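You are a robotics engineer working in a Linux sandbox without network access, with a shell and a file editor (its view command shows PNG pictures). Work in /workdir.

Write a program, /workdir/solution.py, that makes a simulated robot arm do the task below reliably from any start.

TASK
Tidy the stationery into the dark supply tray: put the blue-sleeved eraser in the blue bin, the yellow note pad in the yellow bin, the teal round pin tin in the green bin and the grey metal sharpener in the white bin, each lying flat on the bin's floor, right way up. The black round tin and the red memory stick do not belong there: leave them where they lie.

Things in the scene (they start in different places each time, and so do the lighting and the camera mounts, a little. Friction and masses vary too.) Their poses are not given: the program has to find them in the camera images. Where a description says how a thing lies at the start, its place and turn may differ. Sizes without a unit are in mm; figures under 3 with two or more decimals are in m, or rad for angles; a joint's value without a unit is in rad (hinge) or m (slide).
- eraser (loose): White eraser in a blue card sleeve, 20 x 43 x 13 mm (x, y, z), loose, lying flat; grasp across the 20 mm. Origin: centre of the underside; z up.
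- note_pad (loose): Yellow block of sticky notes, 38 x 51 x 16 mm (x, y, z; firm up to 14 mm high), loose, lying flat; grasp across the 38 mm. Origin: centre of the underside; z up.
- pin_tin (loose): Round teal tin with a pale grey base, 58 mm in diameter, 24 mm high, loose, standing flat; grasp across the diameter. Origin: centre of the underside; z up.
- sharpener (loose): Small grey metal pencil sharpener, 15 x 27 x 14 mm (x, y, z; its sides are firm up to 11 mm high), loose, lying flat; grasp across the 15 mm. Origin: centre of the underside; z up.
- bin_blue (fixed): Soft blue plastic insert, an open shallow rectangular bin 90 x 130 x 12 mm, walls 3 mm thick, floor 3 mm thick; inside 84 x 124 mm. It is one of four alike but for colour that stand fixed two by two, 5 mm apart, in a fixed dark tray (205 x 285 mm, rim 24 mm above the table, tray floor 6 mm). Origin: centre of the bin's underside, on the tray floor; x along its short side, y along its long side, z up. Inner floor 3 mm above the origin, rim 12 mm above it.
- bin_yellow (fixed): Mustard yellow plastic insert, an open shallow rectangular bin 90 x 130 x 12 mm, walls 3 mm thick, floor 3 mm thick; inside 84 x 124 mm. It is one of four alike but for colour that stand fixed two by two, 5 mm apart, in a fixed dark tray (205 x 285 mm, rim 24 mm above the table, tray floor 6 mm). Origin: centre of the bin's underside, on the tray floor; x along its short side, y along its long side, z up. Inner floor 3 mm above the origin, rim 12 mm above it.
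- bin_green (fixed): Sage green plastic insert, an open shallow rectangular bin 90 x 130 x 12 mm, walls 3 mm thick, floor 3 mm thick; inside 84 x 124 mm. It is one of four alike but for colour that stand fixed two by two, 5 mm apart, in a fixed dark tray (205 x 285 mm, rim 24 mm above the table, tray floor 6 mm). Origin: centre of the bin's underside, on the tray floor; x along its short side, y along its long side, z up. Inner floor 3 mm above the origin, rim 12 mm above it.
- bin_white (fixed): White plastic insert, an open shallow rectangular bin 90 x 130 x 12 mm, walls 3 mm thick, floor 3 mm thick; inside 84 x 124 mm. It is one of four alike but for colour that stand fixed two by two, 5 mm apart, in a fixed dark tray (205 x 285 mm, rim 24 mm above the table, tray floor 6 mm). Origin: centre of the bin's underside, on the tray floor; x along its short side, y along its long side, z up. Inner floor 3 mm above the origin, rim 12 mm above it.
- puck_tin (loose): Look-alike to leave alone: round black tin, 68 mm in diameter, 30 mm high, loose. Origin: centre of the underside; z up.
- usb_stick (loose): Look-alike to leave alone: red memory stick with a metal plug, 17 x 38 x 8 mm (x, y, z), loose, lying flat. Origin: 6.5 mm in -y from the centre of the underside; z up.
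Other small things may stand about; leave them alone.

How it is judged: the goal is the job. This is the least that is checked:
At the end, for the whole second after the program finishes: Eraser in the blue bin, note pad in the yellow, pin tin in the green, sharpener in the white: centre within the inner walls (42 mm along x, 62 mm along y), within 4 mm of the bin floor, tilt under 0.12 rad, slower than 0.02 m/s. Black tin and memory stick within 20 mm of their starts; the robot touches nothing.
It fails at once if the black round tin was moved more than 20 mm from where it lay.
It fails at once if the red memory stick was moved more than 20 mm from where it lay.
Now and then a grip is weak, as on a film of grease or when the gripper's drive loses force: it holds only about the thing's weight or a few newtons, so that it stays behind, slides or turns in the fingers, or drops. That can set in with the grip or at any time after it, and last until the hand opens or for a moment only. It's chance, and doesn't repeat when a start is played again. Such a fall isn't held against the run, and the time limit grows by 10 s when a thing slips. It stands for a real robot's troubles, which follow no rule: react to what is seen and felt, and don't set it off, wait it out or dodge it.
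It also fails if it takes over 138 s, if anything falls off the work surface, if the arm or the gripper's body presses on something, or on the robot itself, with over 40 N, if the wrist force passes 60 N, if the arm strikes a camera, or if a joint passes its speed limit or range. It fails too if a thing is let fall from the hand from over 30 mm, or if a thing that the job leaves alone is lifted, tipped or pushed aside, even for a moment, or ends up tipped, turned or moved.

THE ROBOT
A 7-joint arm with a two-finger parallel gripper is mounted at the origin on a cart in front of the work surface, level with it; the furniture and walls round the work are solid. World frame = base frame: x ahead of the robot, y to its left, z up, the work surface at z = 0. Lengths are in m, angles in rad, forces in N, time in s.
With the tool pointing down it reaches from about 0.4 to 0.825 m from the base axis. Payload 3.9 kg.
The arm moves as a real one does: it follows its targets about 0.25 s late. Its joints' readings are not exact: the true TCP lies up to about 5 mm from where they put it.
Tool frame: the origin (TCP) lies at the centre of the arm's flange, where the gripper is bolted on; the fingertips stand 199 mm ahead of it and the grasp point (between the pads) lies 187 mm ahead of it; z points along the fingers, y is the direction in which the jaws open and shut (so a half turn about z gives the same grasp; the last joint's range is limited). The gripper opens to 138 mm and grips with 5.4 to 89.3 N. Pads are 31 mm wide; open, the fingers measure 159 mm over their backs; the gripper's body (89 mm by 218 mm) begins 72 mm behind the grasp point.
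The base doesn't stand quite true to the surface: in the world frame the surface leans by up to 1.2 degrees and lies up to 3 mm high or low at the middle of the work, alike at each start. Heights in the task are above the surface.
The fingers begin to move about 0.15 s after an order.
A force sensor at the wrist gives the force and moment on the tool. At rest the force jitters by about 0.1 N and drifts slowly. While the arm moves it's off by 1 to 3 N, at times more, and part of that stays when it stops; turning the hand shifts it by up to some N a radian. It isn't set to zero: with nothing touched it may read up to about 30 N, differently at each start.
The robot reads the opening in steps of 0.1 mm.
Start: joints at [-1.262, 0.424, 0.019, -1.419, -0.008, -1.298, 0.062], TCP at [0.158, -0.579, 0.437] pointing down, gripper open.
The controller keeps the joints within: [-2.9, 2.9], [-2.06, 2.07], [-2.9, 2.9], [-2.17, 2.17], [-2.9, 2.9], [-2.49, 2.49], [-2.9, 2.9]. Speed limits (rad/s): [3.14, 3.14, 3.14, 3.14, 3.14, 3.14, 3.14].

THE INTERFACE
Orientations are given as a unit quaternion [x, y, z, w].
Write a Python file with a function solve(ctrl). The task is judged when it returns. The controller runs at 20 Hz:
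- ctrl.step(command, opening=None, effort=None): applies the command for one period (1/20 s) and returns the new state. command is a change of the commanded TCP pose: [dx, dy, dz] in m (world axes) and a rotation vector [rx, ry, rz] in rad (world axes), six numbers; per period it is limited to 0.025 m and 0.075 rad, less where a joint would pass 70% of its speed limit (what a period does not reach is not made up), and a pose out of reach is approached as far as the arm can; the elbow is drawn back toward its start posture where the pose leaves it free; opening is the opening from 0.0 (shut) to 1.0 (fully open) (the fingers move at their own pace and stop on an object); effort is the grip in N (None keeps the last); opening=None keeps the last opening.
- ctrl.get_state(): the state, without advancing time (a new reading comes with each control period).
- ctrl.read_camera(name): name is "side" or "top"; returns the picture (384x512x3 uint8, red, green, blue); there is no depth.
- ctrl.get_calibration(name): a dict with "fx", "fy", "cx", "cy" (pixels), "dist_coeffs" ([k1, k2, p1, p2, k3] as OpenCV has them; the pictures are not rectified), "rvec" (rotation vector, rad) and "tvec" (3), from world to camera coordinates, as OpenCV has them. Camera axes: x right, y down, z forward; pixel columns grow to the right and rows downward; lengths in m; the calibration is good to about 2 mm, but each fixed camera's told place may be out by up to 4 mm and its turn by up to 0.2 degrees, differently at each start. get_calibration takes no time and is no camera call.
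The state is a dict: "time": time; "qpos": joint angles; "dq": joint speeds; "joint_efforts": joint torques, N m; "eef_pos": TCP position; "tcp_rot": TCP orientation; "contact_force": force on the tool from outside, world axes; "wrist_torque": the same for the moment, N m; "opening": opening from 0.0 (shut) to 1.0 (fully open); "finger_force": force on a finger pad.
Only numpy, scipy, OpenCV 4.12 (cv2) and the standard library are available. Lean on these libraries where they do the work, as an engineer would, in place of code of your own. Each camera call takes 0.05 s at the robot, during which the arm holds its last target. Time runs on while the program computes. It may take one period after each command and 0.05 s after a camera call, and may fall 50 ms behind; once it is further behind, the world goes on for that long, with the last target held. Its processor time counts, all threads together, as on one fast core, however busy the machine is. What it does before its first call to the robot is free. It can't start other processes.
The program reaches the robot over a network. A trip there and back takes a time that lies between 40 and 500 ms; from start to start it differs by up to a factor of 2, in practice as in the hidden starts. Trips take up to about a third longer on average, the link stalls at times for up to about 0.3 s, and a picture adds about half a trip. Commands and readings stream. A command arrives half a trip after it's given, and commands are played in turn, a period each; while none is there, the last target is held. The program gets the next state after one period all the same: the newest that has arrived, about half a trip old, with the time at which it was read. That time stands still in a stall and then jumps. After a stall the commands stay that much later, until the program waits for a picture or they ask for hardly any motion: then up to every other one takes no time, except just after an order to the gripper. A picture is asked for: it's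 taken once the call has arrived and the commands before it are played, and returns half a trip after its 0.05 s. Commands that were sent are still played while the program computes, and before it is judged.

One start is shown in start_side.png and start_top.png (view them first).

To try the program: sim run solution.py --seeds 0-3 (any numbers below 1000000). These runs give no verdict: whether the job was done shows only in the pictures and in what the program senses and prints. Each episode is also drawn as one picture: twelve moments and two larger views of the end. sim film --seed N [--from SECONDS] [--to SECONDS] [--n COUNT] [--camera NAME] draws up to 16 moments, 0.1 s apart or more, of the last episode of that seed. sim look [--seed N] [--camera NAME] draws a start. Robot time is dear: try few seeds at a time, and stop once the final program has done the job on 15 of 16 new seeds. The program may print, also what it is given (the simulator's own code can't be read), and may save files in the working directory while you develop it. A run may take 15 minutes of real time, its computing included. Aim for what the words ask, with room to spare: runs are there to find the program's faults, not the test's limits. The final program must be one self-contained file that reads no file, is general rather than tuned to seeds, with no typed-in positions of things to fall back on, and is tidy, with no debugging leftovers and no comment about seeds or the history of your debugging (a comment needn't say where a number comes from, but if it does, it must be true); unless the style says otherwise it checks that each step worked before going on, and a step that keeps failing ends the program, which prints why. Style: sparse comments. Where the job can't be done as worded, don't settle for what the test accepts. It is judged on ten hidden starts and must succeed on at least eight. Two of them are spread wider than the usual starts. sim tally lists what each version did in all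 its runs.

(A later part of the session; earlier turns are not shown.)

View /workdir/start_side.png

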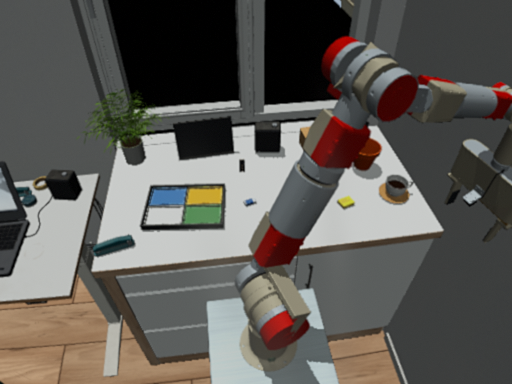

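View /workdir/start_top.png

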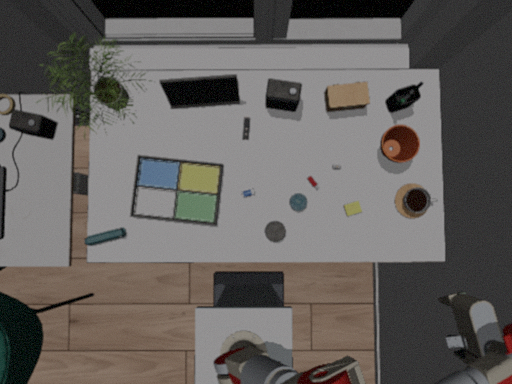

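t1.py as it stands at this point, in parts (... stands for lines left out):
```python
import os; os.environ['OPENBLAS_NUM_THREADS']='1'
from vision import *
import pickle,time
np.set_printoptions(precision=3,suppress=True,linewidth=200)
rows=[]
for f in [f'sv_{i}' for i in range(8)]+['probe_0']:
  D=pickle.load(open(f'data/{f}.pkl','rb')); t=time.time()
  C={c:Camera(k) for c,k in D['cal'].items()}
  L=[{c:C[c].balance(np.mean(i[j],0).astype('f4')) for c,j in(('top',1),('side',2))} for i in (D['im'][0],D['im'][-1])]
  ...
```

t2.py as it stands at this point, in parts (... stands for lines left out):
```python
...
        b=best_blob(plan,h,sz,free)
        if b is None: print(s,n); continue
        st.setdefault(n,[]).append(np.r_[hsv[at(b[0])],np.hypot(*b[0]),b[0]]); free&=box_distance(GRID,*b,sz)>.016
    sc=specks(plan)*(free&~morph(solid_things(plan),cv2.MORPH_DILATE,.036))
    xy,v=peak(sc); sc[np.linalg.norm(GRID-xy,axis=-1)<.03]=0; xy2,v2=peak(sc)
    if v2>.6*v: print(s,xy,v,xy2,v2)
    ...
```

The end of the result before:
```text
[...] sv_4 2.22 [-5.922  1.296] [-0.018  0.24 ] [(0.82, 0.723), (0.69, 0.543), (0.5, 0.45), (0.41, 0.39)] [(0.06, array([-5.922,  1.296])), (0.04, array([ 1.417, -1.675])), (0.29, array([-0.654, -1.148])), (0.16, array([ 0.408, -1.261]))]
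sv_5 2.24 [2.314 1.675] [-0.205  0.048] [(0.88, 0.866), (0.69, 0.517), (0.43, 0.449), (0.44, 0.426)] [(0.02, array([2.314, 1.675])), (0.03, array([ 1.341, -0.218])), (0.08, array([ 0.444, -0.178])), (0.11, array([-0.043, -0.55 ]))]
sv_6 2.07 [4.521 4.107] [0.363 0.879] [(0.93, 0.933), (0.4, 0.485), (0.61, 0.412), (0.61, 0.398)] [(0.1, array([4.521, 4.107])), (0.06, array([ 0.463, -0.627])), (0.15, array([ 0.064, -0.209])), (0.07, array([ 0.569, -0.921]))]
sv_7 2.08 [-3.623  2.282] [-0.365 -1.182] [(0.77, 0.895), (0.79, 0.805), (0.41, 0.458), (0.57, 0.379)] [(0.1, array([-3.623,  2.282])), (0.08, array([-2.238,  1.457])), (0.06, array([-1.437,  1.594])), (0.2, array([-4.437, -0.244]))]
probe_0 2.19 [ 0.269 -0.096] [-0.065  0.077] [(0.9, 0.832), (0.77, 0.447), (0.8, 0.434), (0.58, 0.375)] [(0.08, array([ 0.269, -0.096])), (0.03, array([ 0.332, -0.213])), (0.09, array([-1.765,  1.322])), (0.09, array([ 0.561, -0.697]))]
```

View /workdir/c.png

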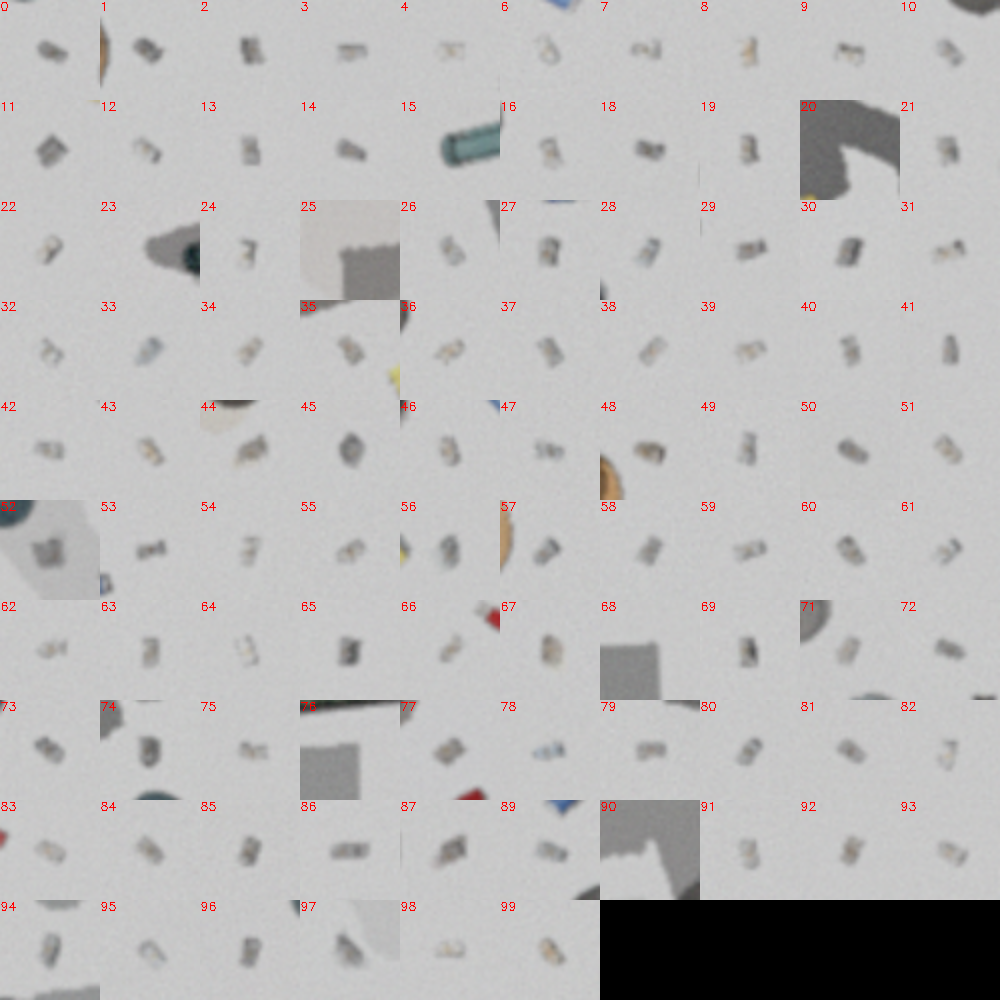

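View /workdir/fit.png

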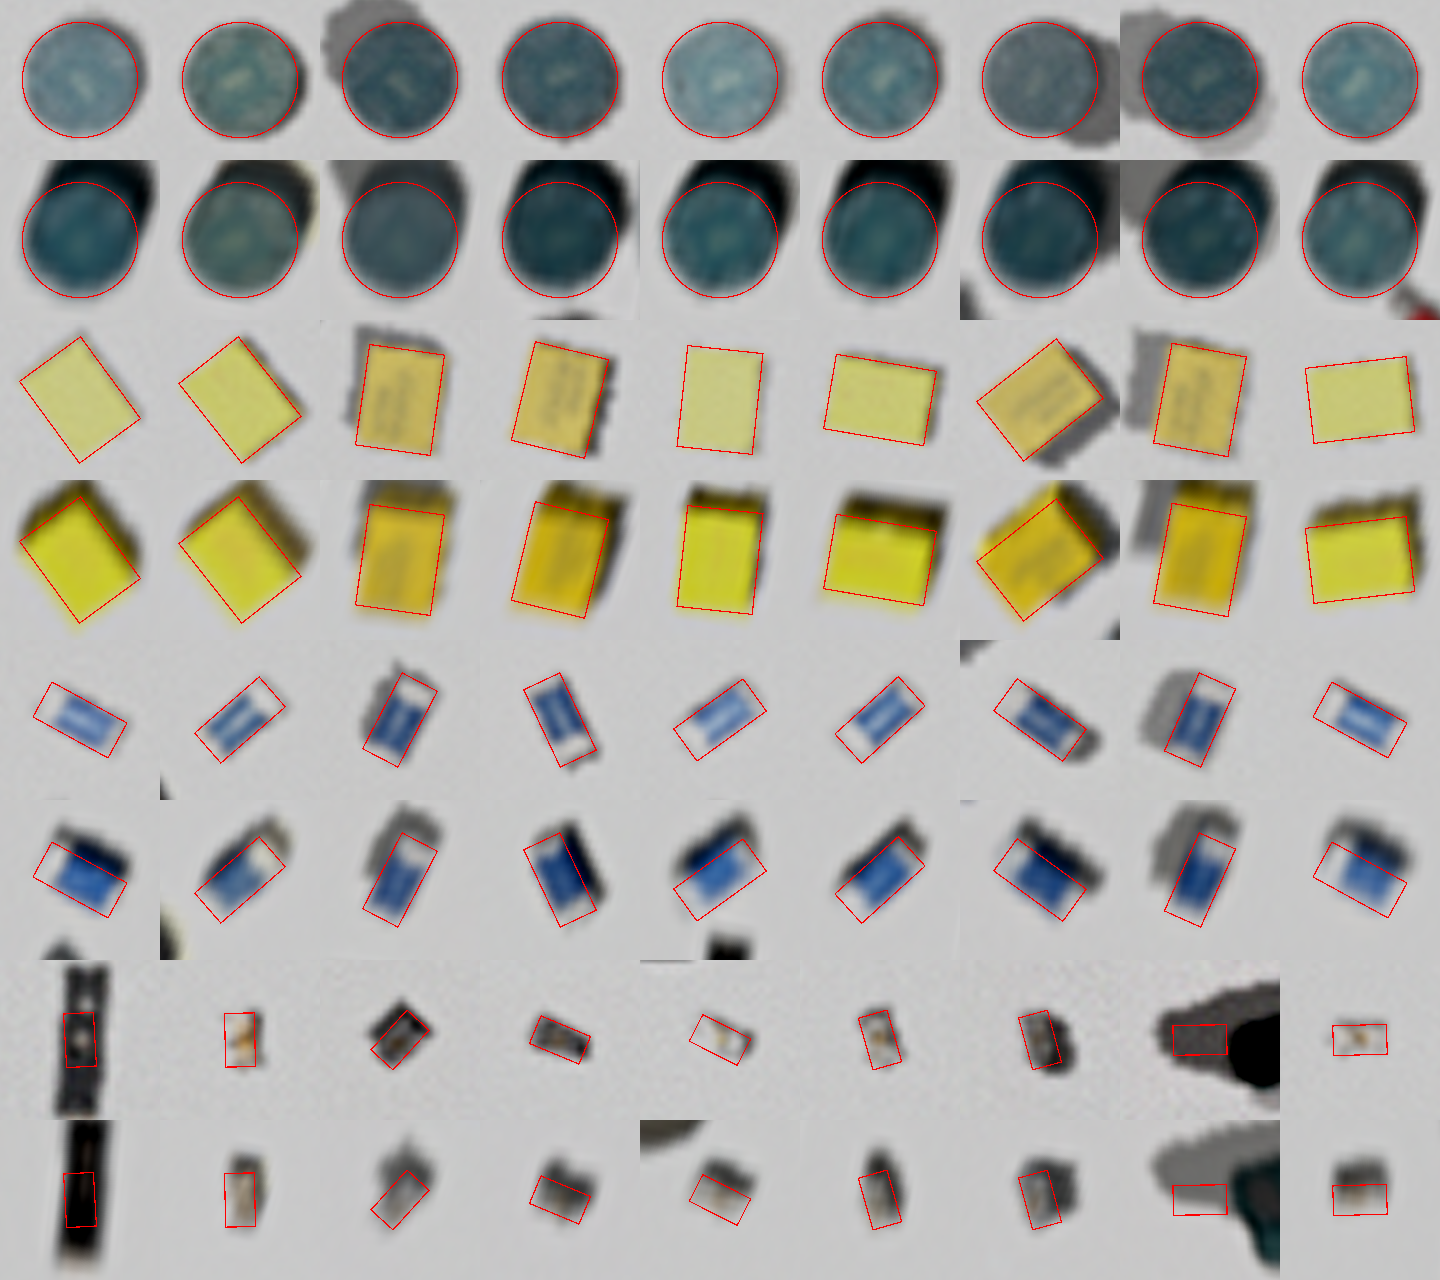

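```bash
cd /workdir; python3 - <<'E'
s=open('vision.py').read()
s=s[:s.index("class Scene:")]
s=s.replace("for saturation in (0.12, 0.2, 0.3):","for saturation in (0.06, 0.1, 0.16, 0.25):")
s=s.replace("& (GRID[..., 0] > 0.315)\n","& (GRID[..., 0] > 0.315)\nSPLIT_Y = -0.015  # the side camera sees either half of the table with the arm parked opposite\n")
s=s.replace("""            self.maps[height] = self.project(above(GRID, height)).astype(np.float32)
""","""            coarse = self.project(above(ndimage.zoom(GRID, (0.1, 0.1, 1), order=1, mode="nearest"), height))
            zoom = np.divide(GRID.shape[:2], coarse.shape[:2])
            self.maps[height] = [ndimage.zoom(coarse[..., k], zoom, np.float32, order=1, mode="nearest")
                                 for k in (0, 1)]
""").replace("self.maps[height], None, cv2","*self.maps[height], cv2")
a=s.index("class Survey:"); b=s.index("def hue_mask")
s=s[:a]+'''def merge(right, left):
    """Combine pictures taken with the arm parked right and left, to be rid of it and its shadow."""
    lead = blur((right["top"] - left["top"]).mean(2), 1.0)[..., None]
    share = np.clip(0.5 + lead / 0.06, 0, 1)
    return {"top": share * right["top"] + (1 - share) * left["top"],
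            "left half": right["side"], "right half": left["side"]}


'''+s[b:]
a=s.index("def specks"); b=s.index("def coverage")
s=s[:a]+'''def specks(plan):
    """How much each place looks like a small dark spot with quiet surroundings, from 0 to 1."""
    grey = plan.min(2)
    offsets = np.moveaxis(np.mgrid[-15:16, -15:16], 0, -1)
    radius = np.linalg.norm(offsets, axis=-1)
    lines = [(np.abs(offsets @ axes(turn)[0]) < 0.55) & (radius < 14) for turn in np.arange(8) * np.pi / 8]
    extended = np.min([cv2.morphologyEx(grey, cv2.MORPH_CLOSE, line.astype(np.uint8)) for line in lines], 0)
    detail = np.clip(extended - grey - 0.025, 0, 0.25)
    ring = (np.abs(radius - 13) < 2).astype(np.float32)
    inner, outer = blur(detail, 3.0), cv2.filter2D(detail, -1, ring / ring.sum())
    return np.maximum(inner - outer, 0) / (inner + 2 * outer + 0.03)


def dark_discs(plan, diameter):
    """How much darker a disc at each place is than the ring around it."""
    radius = np.hypot(*np.mgrid[-25:26, -25:26]) * CELL
    disc, ring = radius < diameter / 2, np.abs(radius - diameter / 2 - 0.006) < 0.004
    return cv2.filter2D(plan.max(2), -1, ring / ring.sum() - disc / disc.sum())


'''+s[b:]
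s=s.replace("def peak(",'''def distance_map(mask):
    """Distance to the mask, negative inside it."""
    outside, inside = (cv2.distanceTransform(m.astype(np.uint8), cv2.DIST_L2, 5) for m in (~mask, mask))
    return np.minimum((outside - inside) * CELL, 1.0)


def sample(field, points):
    return ndimage.map_coordinates(field, np.moveaxis((points - GRID[0, 0]) / CELL, -1, 0), order=1, mode="nearest")


def rectangle(x0, x1, y0, y1, n):
    return np.stack(np.meshgrid(np.linspace(x0, x1, n), np.linspace(y0, y1, n)), -1).reshape(-1, 2)


def peak(''')
s=s.replace("CELL = 0.002",'''PERIOD = 0.05
TIP_LENGTH, STROKE = 0.199, 0.138
FINGER_WIDTH, FINGER_THICKNESS = 0.031, 0.011
GRIP, LIGHT_GRIP = 14.0, 5.4
TIP_GAP = 0.0025  # fingertips above the surface while gripping
CARRY_HEIGHT, TRAVEL_HEIGHT, PARK_HEIGHT = 0.044, 0.08, 0.23
PARK_AZIMUTH, PARK_RADIUS = {"right": -1.3, "left": 1.05}, 0.6
UPRIGHT_RADIUS = 0.425  # nearer to the base than this the tool has to lean
MAX_TRIES = 5

CELL = 0.002''')
s+='''class Scene:
    """What the cameras tell about the tray, the items and everything in their way."""

    def __init__(self, cameras, images):
        self.top, self.side = cameras["top"], cameras["side"]
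        self.images = images
        self.tin = Item("pin tin", "green", 0.058, 0.058, 0.024, round=True)
        self.pad = Item("note pad", "yellow", 0.051, 0.038, 0.014)
        self.eraser = Item("eraser", "blue", 0.043, 0.020, 0.013, mark=(0.003, 0.027, 0.020))
        self.sharpener = Item("sharpener", "white", 0.027, 0.015, 0.011, mark=(0.0, 0.005, 0.005))
        self.black_tin = Item("black tin", None, 0.068, 0.068, 0.030, round=True)
        self.items = [self.tin, self.pad, self.eraser, self.sharpener]
        self.shadow = np.zeros(2)  # shadow cast per unit of height
        self.disparity = np.zeros(2)  # the side camera's idea of a place less the top camera's

        plan = self.top.plan_view(images["top"], 0.01)
        self.find_tray(plan)
        self.find_items(plan)
        self.empty = self.without_items()
        self.map_obstacles()

    def tray_distance(self, points):
        return box_distance(points, self.tray_xy, self.tray_yaw, TRAY_SIZE)

    def bin_distance(self, points, colour):
        return box_distance(points, self.bins[colour], self.tray_yaw, BIN_INSIDE)

    def floor(self, xy):
        return BIN_FLOOR if self.tray_distance(xy) < 0 else 0.0

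    def fused(self, xy):
        """A place in the top camera's terms, weighed against the side camera's, which is poorer in x."""
        return xy + self.disparity * [0.3, 0.5]

    def in_its_bin(self, item):
        return self.bin_distance(GRID[item_distance(GRID, item) < 0], item.bin).max() < 0.002

    def smoothed(self, item):
        return {key: median(image, int(item.length * 800)) for key, image in self.images.items()}

    def plans(self, images, height):
        left, right = (self.side.plan_view(images[key], height) for key in ("left half", "right half"))
        return self.top.plan_view(images["top"], height), np.where(GRID[..., 1:] > SPLIT_Y, left, right)

    def find_tray(self, plan):
        blobs, allowed = {}, True
        for colour, hues in (("blue", (165, 240)), ("green", (80, 160)), ("yellow", (28, 75))):
            blobs[colour] = best_blob(plan, hues, BIN_INSIDE[::-1], allowed)
            if blobs[colour] is None:
                raise Failure(f"cannot see the {colour} bin")
            allowed = allowed & (np.linalg.norm(GRID - blobs[colour][0], axis=-1) < 0.26)
        centres = np.array([centre for centre, _ in blobs.values()])
        yaw = np.angle(-sum(np.exp(2j * turn) for _, turn in blobs.values())) / 2
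        local = centres @ axes(yaw).T
        slots = np.sign(local - (local.max(0) + local.min(0)) / 2) * BIN_PITCH / 2
        model, seen = (slots - slots.mean(0)) @ [1, 1j], (centres - centres.mean(0)) @ [1, 1j]
        self.tray_yaw = np.angle(np.vdot(model, seen))
        offsets = slots @ axes(self.tray_yaw)
        self.tray_xy = (centres - offsets).mean(0)
        if np.abs(centres - offsets - self.tray_xy).max() > 0.012:
            raise Failure("the bins seen do not form a tray")
        self.bins = dict(zip(blobs, self.tray_xy + offsets), white=self.tray_xy - offsets.sum(0))

    def find_items(self, plan):
        free = IN_REACH & (self.tray_distance(GRID) > 0.004)
        fits = []
        for item, hues, size in ((self.pad, (40, 80), self.pad.size), (self.tin, (125, 212), self.tin.size),
                                 (self.eraser, (195, 250), self.eraser.mark[1:])):
            blob = best_blob(plan, hues, size, free)
            if blob is None:
                raise Failure(f"cannot see the {item.name}")
            if item is self.eraser:
                fit = self.fit(item, blob[0], self.smoothed(item))
            else:
                fit = self.fit(item, blob[0], self.smoothed(item), known_yaw=blob[1])
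                fits.append(fit)
                best = max(fits, key=lambda f: f.match)
                self.shadow, self.disparity = best.shadow, best.disparity
            item.xy, item.yaw = fit.xy, fit.yaw
            free &= item_distance(GRID, item) > 0.014

        coloured = distance_map(morph(hue_mask(plan, 0, 360, 0.25), cv2.MORPH_OPEN, 0.009))
        discs = np.minimum(*(dark_discs(view, self.black_tin.width) for view in self.plans(self.images, 0.03)))
        xy, _ = peak(discs * ((distance_map(~free) > 0.02) & (coloured > 0.03)))
        self.black_tin.xy = self.fit(self.black_tin, xy, self.smoothed(self.black_tin)).xy

        free &= (item_distance(GRID, self.black_tin) > 0.014) & (coloured > 0.02)
        top, side = (specks(view) for view in self.plans(self.images, 0.01))
        score = top * (morph(side, cv2.MORPH_DILATE, 0.02) + 0.2) * free
        self.search(self.sharpener, score, self.smoothed(self.sharpener))

    def search(self, item, score, backgrounds):
        """Put the item at whichever of the score's highest peaks looks most like it."""
        trials, highest = [], score.max()
        while len(trials) < 3 and score.max() > 0.5 * highest:
            xy, strength = peak(score)
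            trials.append((self.fit(item, xy, backgrounds), strength))
            score = score * (np.linalg.norm(GRID - xy, axis=-1) > item.length)
        fit, _ = max(trials, key=lambda trial: trial[0].match * trial[1] ** 0.5, default=(None, 0))
        if fit is None or fit.match < 0.3:
            raise Failure(f"cannot see the {item.name} within reach")
        item.xy, item.yaw = fit.xy, fit.yaw

    def fit(self, item, xy, backgrounds, known_yaw=None):
        """Fit the item's pose near xy in both cameras; with the yaw known, search for the shadow instead."""
        half = "left half" if xy[1] > SPLIT_Y else "right half"
        top, side = (Patch(camera, self.images[key], backgrounds[key], item, above(xy + shift, self.floor(xy)))
                     for camera, key, shift in ((self.top, "top", 0), (self.side, half, self.disparity)))
        scale = [(patch.contrast + 0.3) ** -0.5 for patch in (top, side)]
        if known_yaw is None:
            trust = 1.0
            starts = [np.r_[0, 0, turn, 0, 0, self.shadow]
                      for turn in np.arange(1 if item.round else 13) * 2 * np.pi / 13]
        else:
            trust = 0.1
            starts = [np.r_[0, 0, known_yaw, 0, 0, length * axes(turn)[0]]
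                      for turn in np.arange(6) * np.pi / 3 for length in (0.4, 1.0)]

        def residual(p):  # shift (cm), yaw, change of disparity (cm), shadow
            return np.r_[scale[0] * top.residual(p[:2] / 100, p[2], p[5:]),
                         scale[1] * side.residual((p[:2] + p[3:5]) / 100, p[2], p[5:]),
                         0.02 * p[:2], 0.3 * trust * p[3:5], 0.15 * trust * (p[5:] - self.shadow)]

        starts.sort(key=lambda p: np.sum(residual(p) ** 2))
        rough = min((least_squares(residual, p, max_nfev=6) for p in starts[:5]), key=lambda r: r.cost)
        best = least_squares(residual, rough.x, max_nfev=12, ftol=1e-3)
        match = 1 - 2 * best.cost / (scale[0] ** 2 * top.contrast + scale[1] ** 2 * side.contrast + 1e-6)
        return Fit(match, xy + best.x[:2] / 100, best.x[2], self.disparity + best.x[3:5] / 100, best.x[5:])

    def without_items(self):
        """The pictures with the items and their shadows painted out."""
        empty = {key: image.copy() for key, image in self.images.items()}
        for item in self.items:
            rim = GRID[np.abs(item_distance(GRID, item) - 0.008) < CELL / 2]
            hull = np.vstack([above(rim, 0), above(rim, item.height), above(rim + self.shadow * item.height, 0)])
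            for key, background in self.smoothed(item).items():
                pixels = self.top.project(hull) if key == "top" else self.side.project(hull + [*self.disparity, 0])
                mask = np.zeros(background.shape[:2], np.uint8)
                cv2.fillConvexPoly(mask, cv2.convexHull(np.round(pixels).astype(np.int32)), 1)
                empty[key][mask > 0] = background[mask > 0]
        return empty

    def map_obstacles(self):
        """Distances to things to leave alone, to what may be a thing or a shadow, to walls, to tall things."""
        plan = self.top.plan_view(self.empty["top"], 0.01)
        tray = self.tray_distance(GRID)
        coloured, red, marked = (
            distance_map(morph(mask & (tray > 0.006), cv2.MORPH_OPEN, 0.009))
            for mask in (hue_mask(plan, 0, 360, 0.25), hue_mask(plan, -25, 12, 0.25), plan.min(2) < 0.85))
        # The memory stick's grey plug reaches beyond its red body.
        self.keep_off = np.min([coloured, red - 0.011, item_distance(GRID, self.black_tin)], 0)
        self.doubtful = np.maximum(marked, 0)
        self.walls = np.maximum(tray, -np.min([self.bin_distance(GRID, colour) for colour in self.bins], 0))
        top, side = (view.min(2) < 0.8 for view in self.plans(self.empty, 0.085))
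        self.tall = distance_map(morph(morph(top & side & (tray > 0.04), cv2.MORPH_CLOSE, 0.014),
                                       cv2.MORPH_OPEN, 0.075))

    def update(self, images, lost):
        """Find the items again; lost is the one that may be anywhere."""
        self.images = images
        free, missing = IN_REACH.copy(), []
        for item in self.items:
            fit = None if item is lost else self.fit(item, item.xy, self.empty)
            if fit is None or fit.match < 0.3:
                missing.append(item)
            else:
                item.xy, item.yaw = fit.xy, fit.yaw
                free &= self.clear_of(item)
        change = {key: np.abs(images[key] - self.empty[key]) for key in images}
        top, side = (np.clip(view.max(2) - 0.025, 0, 0.2) for view in self.plans(change, 0.015))
        for item in missing:
            sigma = item.width / CELL / 3
            self.search(item, np.sqrt(blur(top * free, sigma) * (blur(side, sigma + 2) + 0.01)) * free, self.empty)
            free &= self.clear_of(item)

    def clear_of(self, item):
        return np.minimum(item_distance(GRID, item), item_distance(GRID - self.shadow * item.height, item)) > 0.006


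# ---------------------------------------------------------------- planning

def risk(clearance):
    return np.exp(-np.maximum(clearance, 0) / 0.003) - np.minimum(clearance, 0) / 0.003


def plan_grasp(scene, item):
    """The grasp that leaves the fingers and the gripper's body the most room."""
    if item.round:
        options = [(scene.tray_yaw + turn, item.width, 0.0) for turn in np.arange(-12, 12) * np.pi / 12]
    else:
        options = [(item.yaw + k * np.pi / 2, item.size[1 - k % 2], 0.5 * (k % 2)) for k in range(4)]
    finger = rectangle(-FINGER_WIDTH / 2, FINGER_WIDTH / 2, 0, FINGER_THICKNESS, 5)
    body_and_bracket = np.vstack([rectangle(-0.045, 0.045, -0.109, 0.109, 9), rectangle(-0.1, 0, -0.025, 0.025, 3)])
    gaps = np.arange(0.004, 0.0165, 0.001)
    grasps = []
    for yaw, width, cost in options:
        turn = (yaw - azimuth(item.xy) + np.pi) % (2 * np.pi) - np.pi
        if abs(turn) > 2.4:
            continue
        yaw = azimuth(item.xy) + turn
        frame, chosen, room = axes(yaw), [], np.inf
        for sign in (1, -1):
            points = item.xy + sign * (finger + (width / 2 + gaps)[:, None, None] * [0, 1]) @ frame
            keep_off, doubtful, walls = (sample(field, points).min(1)
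                                         for field in (scene.keep_off, scene.doubtful, scene.walls))
            others = np.min([item_distance(points, other).min(1) for other in scene.items if other is not item], 0)
            costs = (1 + item.tries) * risk(gaps) + 3 * risk(keep_off) + 0.15 * risk(doubtful) + risk(walls) + risk(others)
            best = np.argmin(costs)
            chosen.append(gaps[best])
            cost += costs[best]
            room = min(room, keep_off[best], doubtful[best], walls[best], others[best])
        xy = item.xy + frame[1] * (chosen[0] - chosen[1]) / 2
        cost += 3 * risk(sample(scene.tall, xy + body_and_bracket @ frame).min() - 0.004)
        cost += 0.02 * abs(yaw - scene.tray_yaw)
        grasps.append(Grasp(cost, item, xy, yaw, width, width + sum(chosen), room))
    return min(grasps, key=lambda grasp: grasp.cost)


def swing_path(start, end, bulge, share):
    """Points along a swing round the base, bowed outward by bulge."""
    angle = azimuth(start) + share * (azimuth(end) - azimuth(start))
    radius = (1 - share) * np.hypot(*start[:2]) + share * np.hypot(*end[:2]) + bulge * np.sin(np.pi * share)
    return (radius * axes(angle)[0]).T


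def plan_carry(scene, start, end):
    """The bulge that keeps the load from passing over the things to leave alone."""
    def cost(bulge):
        path = swing_path(start, end, bulge, np.linspace(0, 1, 50))
        radius = np.linalg.norm(path, axis=1)
        stray = np.maximum(UPRIGHT_RADIUS - radius, 0) + np.maximum(radius - 0.69, 0)
        return np.maximum(0.06 - sample(scene.keep_off, path), 0).mean() + 5 * stray.max() + 0.03 * abs(bulge)

    return min(np.linspace(-0.14, 0.14, 15), key=cost)


# ---------------------------------------------------------------- motion

class Arm:
    """Moves the point between the fingertips, keeping track of the pose it has commanded."""

    def __init__(self, ctrl):
        self.ctrl = ctrl
        self.table_offset = None  # felt height of the table over TABLE_PLANE
        self.resync()

    def resync(self):
        """Take the pose read as the pose commanded; the arm must be at rest."""
        self.state = self.ctrl.get_state()
        self.flange = np.array(self.state["eef_pos"], float)
        self.rotation = Rotation.from_quat(self.state["tcp_rot"])
        self.target = self.tip
        turn = azimuth(self.rotation.apply([1, 0, 0])) - azimuth(self.target)
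        self.yaw = azimuth(self.target) + (turn + np.pi) % (2 * np.pi) - np.pi

    @property
    def tip(self):
        return self.state["eef_pos"] + Rotation.from_quat(self.state["tcp_rot"]).apply([0, 0, TIP_LENGTH])

    @property
    def width(self):
        return self.state["opening"] * STROKE

    def level(self, xy, height):
        return table_z(xy) + (self.table_offset or 0.0) + height

    def step(self, target=None, yaw=None, **gripper):
        command = np.zeros(6)
        if target is not None:
            self.target, self.yaw = np.array(target), self.yaw if yaw is None else yaw
            lean = np.clip((UPRIGHT_RADIUS - np.hypot(*target[:2])) / 0.33, 0, 0.25)
            rotation = (Rotation.from_rotvec([*lean * axes(azimuth(target))[1], 0])
                        * Rotation.from_euler("xz", [np.pi, self.yaw]))
            shift = self.target - rotation.apply([0, 0, TIP_LENGTH]) - self.flange
            turn = (rotation * self.rotation.inv()).as_rotvec()
            command = np.r_[shift, turn] / max(1, np.linalg.norm(shift) / 0.0245, np.linalg.norm(turn) / 0.074)
            self.flange += command[:3]
            self.rotation = Rotation.from_rotvec(command[3:]) * self.rotation
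        self.state = self.ctrl.step(command, **gripper)

    def wait(self, seconds, until=lambda: False):
        for _ in range(round(seconds / PERIOD)):
            self.step()
            if until():
                return True
        return False

    def move(self, xy, z, yaw=None, speed=0.44, bulge=0.0, check=lambda: None):
        start, start_yaw = self.target, self.yaw
        turn = 0.0 if yaw is None else yaw - start_yaw

        def path(share):
            return np.c_[swing_path(start, xy, bulge, share), start[2] + share * (z - start[2])]

        length = np.linalg.norm(np.diff(path(np.linspace(0, 1, 20)), axis=0), axis=1).sum()
        wrist_turn = turn - (azimuth(xy) - azimuth(start))
        duration = max(np.pi / 2 * max(length / speed, abs(turn) / 1.3, abs(wrist_turn) / 1.5), 2.4 * length ** 0.5)
        steps = int(duration / PERIOD) + 2
        shares = (1 - np.cos(np.pi * np.arange(1, steps + 1) / steps)) / 2
        for share, point in zip(shares, path(shares)):
            self.step(point, start_yaw + share * turn)
            check()

    def rise(self, height, **options):
        xy = self.target[:2]
        self.move(xy, max(self.level(xy, height), self.target[2]), **options)

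    def settle(self):
        def error():
            return np.linalg.norm(self.tip - self.target)

        if not self.wait(2.5, lambda: error() < 0.0015) and error() > 0.005:
            raise Setback(f"the arm stopped {error() * 1000:.0f} mm short of its target")

    def feel_down(self, z, lead, threshold=2.5):
        """Go down to z and return None, or ease off at a contact and return its height.

        The target never runs more than lead ahead of the reading, which bounds the force whatever the delay.
        """
        xy, forces = self.target[:2], []
        for _ in range(4):
            self.step()
            forces.append(self.state["contact_force"][2])
        for _ in range(round((3 + 1.5 * max(self.tip[2] - z, 0) / lead) / PERIOD)):
            height = self.tip[2]
            if self.state["contact_force"][2] - np.mean(forces) > threshold:
                break
            if height < z + 0.0006:
                return None
            self.step([*xy, max(z, self.target[2] - lead / 7, min(self.target[2], height - lead))])
        for _ in range(4):
            self.step([*xy, height + 0.004])
        self.step([*xy, height + 0.0005])
        return height

    def open_to(self, width):
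        self.step(opening=width / STROKE)
        if not self.wait(2.0, lambda: self.width > width - 0.002):
            raise Failure("the gripper does not open")

    def close(self, expected):
        """Close gently and return the width at which the fingers stop."""
        for width in np.arange(self.width, expected - 0.006, -0.003):
            self.step(opening=width / STROKE, effort=GRIP)
        self.step(opening=0.0, effort=GRIP)
        self.wait(0.4)
        width, since = self.width, self.state["time"]
        for _ in range(round(3 / PERIOD)):
            self.step()
            if abs(self.width - width) > 0.00025:
                width, since = self.width, self.state["time"]
            elif self.state["time"] - since > 0.3:
                break
        return self.width


# ---------------------------------------------------------------- the job

def survey(arm, cameras):
    """Photograph the table with the arm parked on either side, the nearer side first."""
    pictures = {}
    for park in sorted(PARK_AZIMUTH, key=lambda side: abs(PARK_AZIMUTH[side] - azimuth(arm.target))):
        xy = PARK_RADIUS * axes(PARK_AZIMUTH[park])[0]
        away = np.linalg.norm(xy - arm.target[:2]) > 0.03
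        if away:
            arm.rise(0.15)
            arm.move(xy, PARK_HEIGHT, PARK_AZIMUTH[park])
            arm.wait(0.4)
        pictures[park] = {
            name: cameras[name].balance(np.mean([arm.ctrl.read_camera(name) for _ in range(count)], 0, np.float32))
            for name, count in (("top", 2), ("side", 1))}
        if away:
            arm.resync()
    return merge(**pictures)


def pick(arm, scene, grasp):
    item, xy = grasp.item, scene.fused(grasp.xy)
    floor = scene.floor(item.xy)
    arm.step(opening=grasp.opening / STROKE)
    if abs(azimuth(arm.target)) > 1.0:
        arm.move(xy, arm.level(xy, 0.15), grasp.yaw)
    else:
        arm.move(xy, arm.level(xy, TRAVEL_HEIGHT), grasp.yaw)
    highest = floor + item.height
    if grasp.room < 0.012:
        highest = max(highest, scene.black_tin.height)
    if sample(scene.walls, item.xy[None])[0] < item.length / 2:
        highest = TRAY_RIM + item.height + 0.006
    arm.move(xy, arm.level(xy, highest + 0.006))
    arm.settle()

    first = arm.table_offset is None
    contact = arm.feel_down(arm.level(xy, floor + (0.005 if first else TIP_GAP)), lead=0.0045)
    if first and contact is None:
        contact = arm.feel_down(arm.level(xy, floor - 0.015), lead=0.002)
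        if contact is None:
            raise Setback("the table is not felt where it should be")
        arm.table_offset = contact - arm.level(xy, floor)
    if contact is not None:
        # Joint friction swallows a small reversal, so come at the height from above again.
        arm.move(xy, contact + 0.008)
        arm.wait(2.0, lambda: arm.tip[2] > contact + 0.001)
        arm.move(xy, contact + TIP_GAP)
        arm.wait(0.6)

    width = arm.close(grasp.width)
    if not item.width - 0.003 < width < np.hypot(*item.size) + 0.002:
        arm.open_to(grasp.opening)
        raise Setback(f"the fingers closed to {width * 1000:.1f} mm")


def place(arm, scene, grasp):
    item, centre = grasp.item, scene.bins[grasp.item.bin]
    xy = scene.fused(centre)

    def check_hold():
        if arm.width < item.width - 0.004:
            raise Setback("it slipped from the fingers")

    arm.rise(CARRY_HEIGHT, speed=0.1, check=check_hold)
    arm.wait(0.3)
    arm.move(xy, arm.level(xy, CARRY_HEIGHT), scene.tray_yaw, speed=0.3,
             bulge=plan_carry(scene, grasp.xy, centre), check=check_hold)
    seat = arm.level(xy, BIN_FLOOR + TIP_GAP)
    arm.wait(0.2)
    arm.move(xy, seat + 0.005, speed=0.06, check=check_hold)
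    arm.settle()
    check_hold()
    contact = arm.feel_down(seat - 0.008, lead=0.002)
    if contact is None:
        raise Failure(f"the floor of the {item.bin} bin is not felt where it should be")
    check_hold()
    arm.open_to(arm.width + 0.014)
    arm.rise(TRAVEL_HEIGHT, speed=0.2)
    item.xy, item.yaw = centre, item.yaw + scene.tray_yaw - grasp.yaw


def tidy(ctrl):
    cameras = {name: Camera(ctrl.get_calibration(name)) for name in ("top", "side")}
    arm = Arm(ctrl)
    scene = Scene(cameras, survey(arm, cameras))
    pending = list(scene.items)
    while pending:
        grasp = min((plan_grasp(scene, item) for item in pending), key=lambda g: g.cost + 0.1 * g.item.tries)
        item, lost = grasp.item, None
        if item.tries == MAX_TRIES:
            raise Failure(f"the {item.name} is not in its bin after {MAX_TRIES} tries")
        item.tries += 1
        try:
            pick(arm, scene, grasp)
            place(arm, scene, grasp)
            pending.remove(item)
            print(f"{arm.state['time']:.1f} s: {item.name} set down in the {item.bin} bin")
        except Setback as setback:
            print(f"{arm.state['time']:.1f} s: {item.name}: {setback}")
            lost = item
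        if lost or not pending:
            scene.update(survey(arm, cameras), lost)
            pending = [item for item in scene.items if not scene.in_its_bin(item)]


def solve(ctrl):
    try:
        tidy(ctrl)
        print("Done: all four items are seen in their bins.")
    except Failure as failure:
        print(f"Stopped: {failure}.")
'''
s=s.replace("from dataclasses","from collections import namedtuple\nfrom dataclasses")
s=s.replace("@dataclass(eq=False)",'''Fit = namedtuple("Fit", "match xy yaw disparity shadow")
Grasp = namedtuple("Grasp", "cost item xy yaw width opening room")


@dataclass(eq=False)''')
open('solution.py','w').write(s)
E
cat > t1.py <<'E'
import os,sys; os.environ['OPENBLAS_NUM_THREADS']='1'
from solution import *
import pickle,time
np.set_printoptions(precision=3,suppress=True,linewidth=200)
rows=[]
for f in [f'sv_{i}' for i in range(8)]+['probe_0']:
  D=pickle.load(open(f'data/{f}.pkl','rb')); t=time.time()
  C={c:Camera(k) for c,k in D['cal'].items()}
  L=[{c:C[c].balance(np.mean(i[j],0).astype('f4')) for c,j in(('top',1),('side',2))} for i in (D['im'][0],D['im'][-1])]
  S=Scene(C,merge(*L)); print(f,round(time.time()-t,2),S.disparity*1e3,S.shadow)
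  a=cv2.convertScaleAbs(S.top.plan_view(S.images['top'],.01),alpha=200)
  for fld,c in((S.keep_off,(255,0,0)),(S.tall,(255,0,255)),(S.walls,(0,255,255))): a[(fld<.0025)&(fld>-.001)]=c
  t=time.time()
  for it in S.items:
    g=plan_grasp(S,it); print('  ',it.name,np.array([g.cost,g.yaw,g.width,g.opening,g.room])); a[np.abs(item_distance(GRID,it))<.001]=(0,160,0)
    for sg in(1,-1): a[box_distance(GRID,g.xy+sg*axes(g.yaw)[1]*(g.opening/2+.0055),g.yaw,(.031,.011))<0]=(0,0,255)
    for p in swing_path(g.xy,S.bins[it.bin],plan_carry(S,g.xy,S.bins[it.bin]),np.linspace(0,1,99)): a[tuple(((p-GRID[0,0])/CELL).astype(int))]=0
  t=time.time(); o=[i.xy for i in S.items]; S.update(S.images,S.sharpener); print('  upd',time.time()-t,np.abs(np.array(o)-[i.xy for i in S.items]).max())
  rows.append(a[::-1,::-1])
cv2.imwrite('plan.png',np.vstack([np.hstack(rows[i*3:i*3+3]) for i in range(3)])[...,::-1])
E
python3 t1.py
sed -i 's/from vision/from solution/; s/(125,225)/(125,212)/; s/(42,80)/(40,80)/; s/(190,250)/(195,250)/; s/~morph(solid_things(plan),cv2.MORPH_DILATE,.036)/(distance_map(morph(hue_mask(plan,0,360,.25),cv2.MORPH_OPEN,.009))>.02)/; s/v2>.6\*v/v2>.8*v/' t2.py; python3 t2.py
```

View /workdir/plan.png

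```text
sv_0 1.94 [0.31  2.681] [-0.172  0.069]
   pin tin [ 0.025 -0.849  0.058  0.09   0.045]
   note pad [0.024 0.631 0.038 0.07  0.085]
   eraser [0.096 1.07  0.02  0.046 0.01 ]
   sharpener [0.066 0.525 0.015 0.042 0.011]
  upd 0.7358167171478271 0.0008339369586709
sv_1 1.7 [ 1.003 -6.31 ] [-0.229 -0.019]
   pin tin [0.01  0.146 0.058 0.09  0.056]
   note pad [0.02  0.668 0.038 0.07  0.034]
   eraser [ 0.03  -0.855  0.02   0.052  0.037]
   sharpener [0.012 0.02  0.015 0.047 0.054]
  upd 0.7244606018066406 8.951454902883516e-05
sv_2 1.68 [10.899  3.341] [-0.66  -0.573]
   pin tin [ 0.01  -0.236  0.058  0.09   0.068]
   note pad [ 0.541 -1.712  0.051  0.083  0.019]
   eraser [ 0.015 -0.483  0.02   0.052  0.027]
   sharpener [41.543 -0.729  0.015  0.047  0.047]
  upd 0.6983368396759033 0.00015133646315246274
sv_3 1.77 [-0.317 -1.53 ] [0.144 0.196]
   pin tin [0.01  0.185 0.058 0.09  0.036]
   note pad [ 0.038 -0.241  0.038  0.067  0.012]
   eraser [0.015 0.431 0.02  0.052 0.073]
   sharpener [0.029 1.155 0.015 0.047 0.062]
  upd 0.6919291019439697 0.0021671653382705353
sv_4 1.75 [-4.432 -0.627] [0.053 0.187]
   pin tin [ 0.017 -0.477  0.058  0.09   0.022]
   note pad [ 0.013 -0.105  0.038  0.07   0.02 ]
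   eraser [ 0.038 -0.955  0.02   0.05   0.008]
   sharpener [0.079 1.139 0.015 0.043 0.012]
  upd 0.7146933078765869 0.0035068403114525415
sv_5 1.83 [2.328 1.647] [-0.218  0.053]
   pin tin [0.027 0.712 0.058 0.09  0.022]
   note pad [ 0.713 -0.17   0.051  0.078  0.013]
   eraser [ 0.043 -0.833  0.02   0.049  0.014]
   sharpener [0.017 0.27  0.015 0.047 0.021]
  upd 0.73154616355896 0.00014799309679691675
sv_6 1.71 [5.094 3.318] [0.376 0.885]
   pin tin [ 0.036 -1.297  0.058  0.09   0.032]
   note pad [ 0.053 -0.903  0.038  0.067  0.012]
   eraser [0.028 0.944 0.02  0.052 0.035]
   sharpener [0.015 0.262 0.015 0.047 0.062]
  upd 0.8124444484710693 0.00015100998893385897
sv_7 1.76 [-6.388  3.961] [-0.433 -1.359]
   pin tin [ 0.01  -0.2    0.058  0.09   0.045]
   note pad [ 0.01  -0.182  0.038  0.07   0.082]
   eraser [ 0.014 -0.415  0.02   0.052  0.041]
   sharpener [0.396 1.161 0.015 0.036 0.009]
  upd 1.007981538772583 0.00784116765868298
probe_0 1.99 [ 0.683 -0.356] [-0.14   0.054]
   pin tin [ 0.012 -0.218  0.058  0.09   0.021]
   note pad [ 0.035 -1.455  0.038  0.07   0.026]
   eraser [0.414 1.07  0.02  0.052 0.056]
   sharpener [ 0.036 -1.541  0.015  0.047  0.033]
  upd 0.7985005378723145 6.058402695108267e-05
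0 [ 0.6  -0.25] 0.86607015 [ 0.76 -0.02] 0.7188136
2 [ 0.45 -0.14] 0.87617534 [0.4  0.39] 0.73535717
4 [ 0.55 -0.03] 0.73655707 [ 0.77 -0.02] 0.68366975
5 [ 0.5  -0.15] 0.75969213 [0.4 0.4] 0.66966903
6 [ 0.44 -0.26] 0.74009734 [0.4  0.39] 0.6614506
7 [ 0.55 -0.04] 0.7758399 [ 0.76 -0.02] 0.70632094
8 [ 0.44 -0.23] 0.83036715 [ 0.76 -0.02] 0.77018535
12 [ 0.36 -0.39] 0.80574554 [ 0.76 -0.02] 0.7600358
14 [ 0.61 -0.26] 0.8635541 [ 0.76 -0.02] 0.7489135
15 [ 0.76 -0.02] 0.7595622 [ 0.5  -0.33] 0.7177314
19 [ 0.58 -0.33] 0.8606832 [ 0.77 -0.02] 0.75354296
21 [ 0.53 -0.19] 0.86423314 [ 0.77 -0.02] 0.7153911
22 [ 0.38 -0.45] 0.8335521 [ 0.76 -0.02] 0.80925333
26 [ 0.35 -0.32] 0.82362187 [ 0.76 -0.02] 0.80945927
28 [ 0.54 -0.33] 0.84468496 [ 0.76 -0.02] 0.6826172
29 [ 0.52 -0.45] 0.8636863 [ 0.76 -0.02] 0.7194413
31 [ 0.57 -0.3 ] 0.7947628 [ 0.76 -0.02] 0.7170724
32 [ 0.55 -0.18] 0.7797954 [ 0.76 -0.02] 0.7041155
33 [ 0.57 -0.23] 0.8301779 [ 0.77 -0.02] 0.7449028
34 [ 0.41 -0.11] 0.8189689 [ 0.76 -0.02] 0.66392833
36 [ 0.46 -0.2 ] 0.8050152 [0.4  0.39] 0.68886745
37 [ 0.52 -0.33] 0.85266054 [ 0.76 -0.02] 0.71695834
38 [ 0.45 -0.11] 0.8077172 [0.4  0.39] 0.67582965
39 [ 0.63 -0.24] 0.8017498 [ 0.76 -0.02] 0.7718005
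40 [ 0.61 -0.19] 0.84609145 [ 0.76 -0.02] 0.7801082
42 [ 0.5  -0.23] 0.8215686 [0.4  0.39] 0.68084276
43 [ 0.48 -0.21] 0.83620054 [ 0.76 -0.02] 0.7919352
44 [ 0.52 -0.07] 0.86868876 [ 0.77 -0.02] 0.69985265
45 [ 0.48 -0.2 ] 0.8839706 [ 0.76 -0.01] 0.7768108
46 [ 0.48 -0.26] 0.8470395 [ 0.76 -0.02] 0.7299496
47 [ 0.56 -0.13] 0.8322883 [ 0.76 -0.02] 0.7545429
49 [ 0.62 -0.23] 0.8413486 [0.4  0.39] 0.6746756
50 [ 0.46 -0.39] 0.8672904 [ 0.76 -0.02] 0.72703606
51 [ 0.63 -0.26] 0.83567435 [ 0.76 -0.02] 0.78486216
54 [ 0.55 -0.16] 0.7901993 [0.4  0.39] 0.69475293
55 [ 0.55 -0.11] 0.83001393 [ 0.75 -0.01] 0.68020314
57 [ 0.51 -0.47] 0.8584117 [ 0.76 -0.02] 0.7448776
59 [ 0.41 -0.43] 0.82307506 [ 0.76 -0.02] 0.77193815
61 [ 0.76 -0.02] 0.84897786 [ 0.56 -0.42] 0.8070426
63 [ 0.57 -0.01] 0.8507466 [ 0.76 -0.02] 0.7248878
66 [ 0.51 -0.15] 0.8148914 [ 0.76 -0.02] 0.75745827
67 [ 0.46 -0.14] 0.87251556 [ 0.77 -0.01] 0.73383445
72 [ 0.65 -0.05] 0.8591804 [ 0.76 -0.02] 0.7113498
76 [ 0.51 -0.46] 0.85249513 [ 0.77 -0.02] 0.71347624
78 [ 0.54 -0.21] 0.8085702 [ 0.77 -0.02] 0.71730405
80 [ 0.63 -0.3 ] 0.8504639 [ 0.76 -0.02] 0.78511786
81 [ 0.41 -0.32] 0.85242856 [ 0.77 -0.01] 0.7331352
82 [ 0.54 -0.13] 0.7220964 [ 0.77 -0.02] 0.71271133
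83 [ 0.46 -0.36] 0.790472 [0.4  0.39] 0.69153947
84 [ 0.52 -0.03] 0.8519713 [ 0.77 -0.02] 0.7634672
86 [ 0.55 -0.25] 0.8579856 [ 0.77 -0.02] 0.71223915
87 [ 0.59 -0.36] 0.87021863 [ 0.76 -0.02] 0.7449807
92 [ 0.51 -0.25] 0.86208594 [ 0.76 -0.02] 0.7571938
93 [ 0.52 -0.35] 0.79590803 [0.4  0.39] 0.660581
95 [ 0.76 -0.02] 0.82481027 [ 0.69 -0.11] 0.76096714
98 [ 0.76 -0.02] 0.7494707 [ 0.44 -0.16] 0.736774
99 [ 0.54 -0.23] 0.8559236 [ 0.77 -0.02] 0.7162142
blue [180.83   0.17   0.54   0.45] [210.54   0.33   0.9    0.58] [213.08   0.42   1.     0.72]
green [94.65  0.15  0.65  0.42] [118.01   0.22   0.8    0.58] [140.54   0.28   1.     0.71]
yellow [40.6   0.28  0.88  0.43] [49.91  0.41  0.99  0.58] [60.88  0.53  1.04  0.72]
white [9.21 0.   0.93 0.42] [82.35  0.    1.    0.59] [355.59   0.04   1.07   0.71]
tin [160.5    0.07   0.46   0.42   0.35  -0.46] [187.2    0.2    0.6    0.59   0.51  -0.25] [197.57   0.31   0.77   0.72   0.71  -0.02]
pad [47.48  0.29  0.83  0.44  0.34 -0.46] [52.94  0.39  0.98  0.59  0.52 -0.24] [60.39  0.45  1.    0.72  0.68 -0.02]
er [212.11   0.16   0.5    0.42   0.33  -0.47] [215.66   0.35   0.75   0.59   0.51  -0.26] [218.82   0.45   0.92   0.72   0.7   -0.01]
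```

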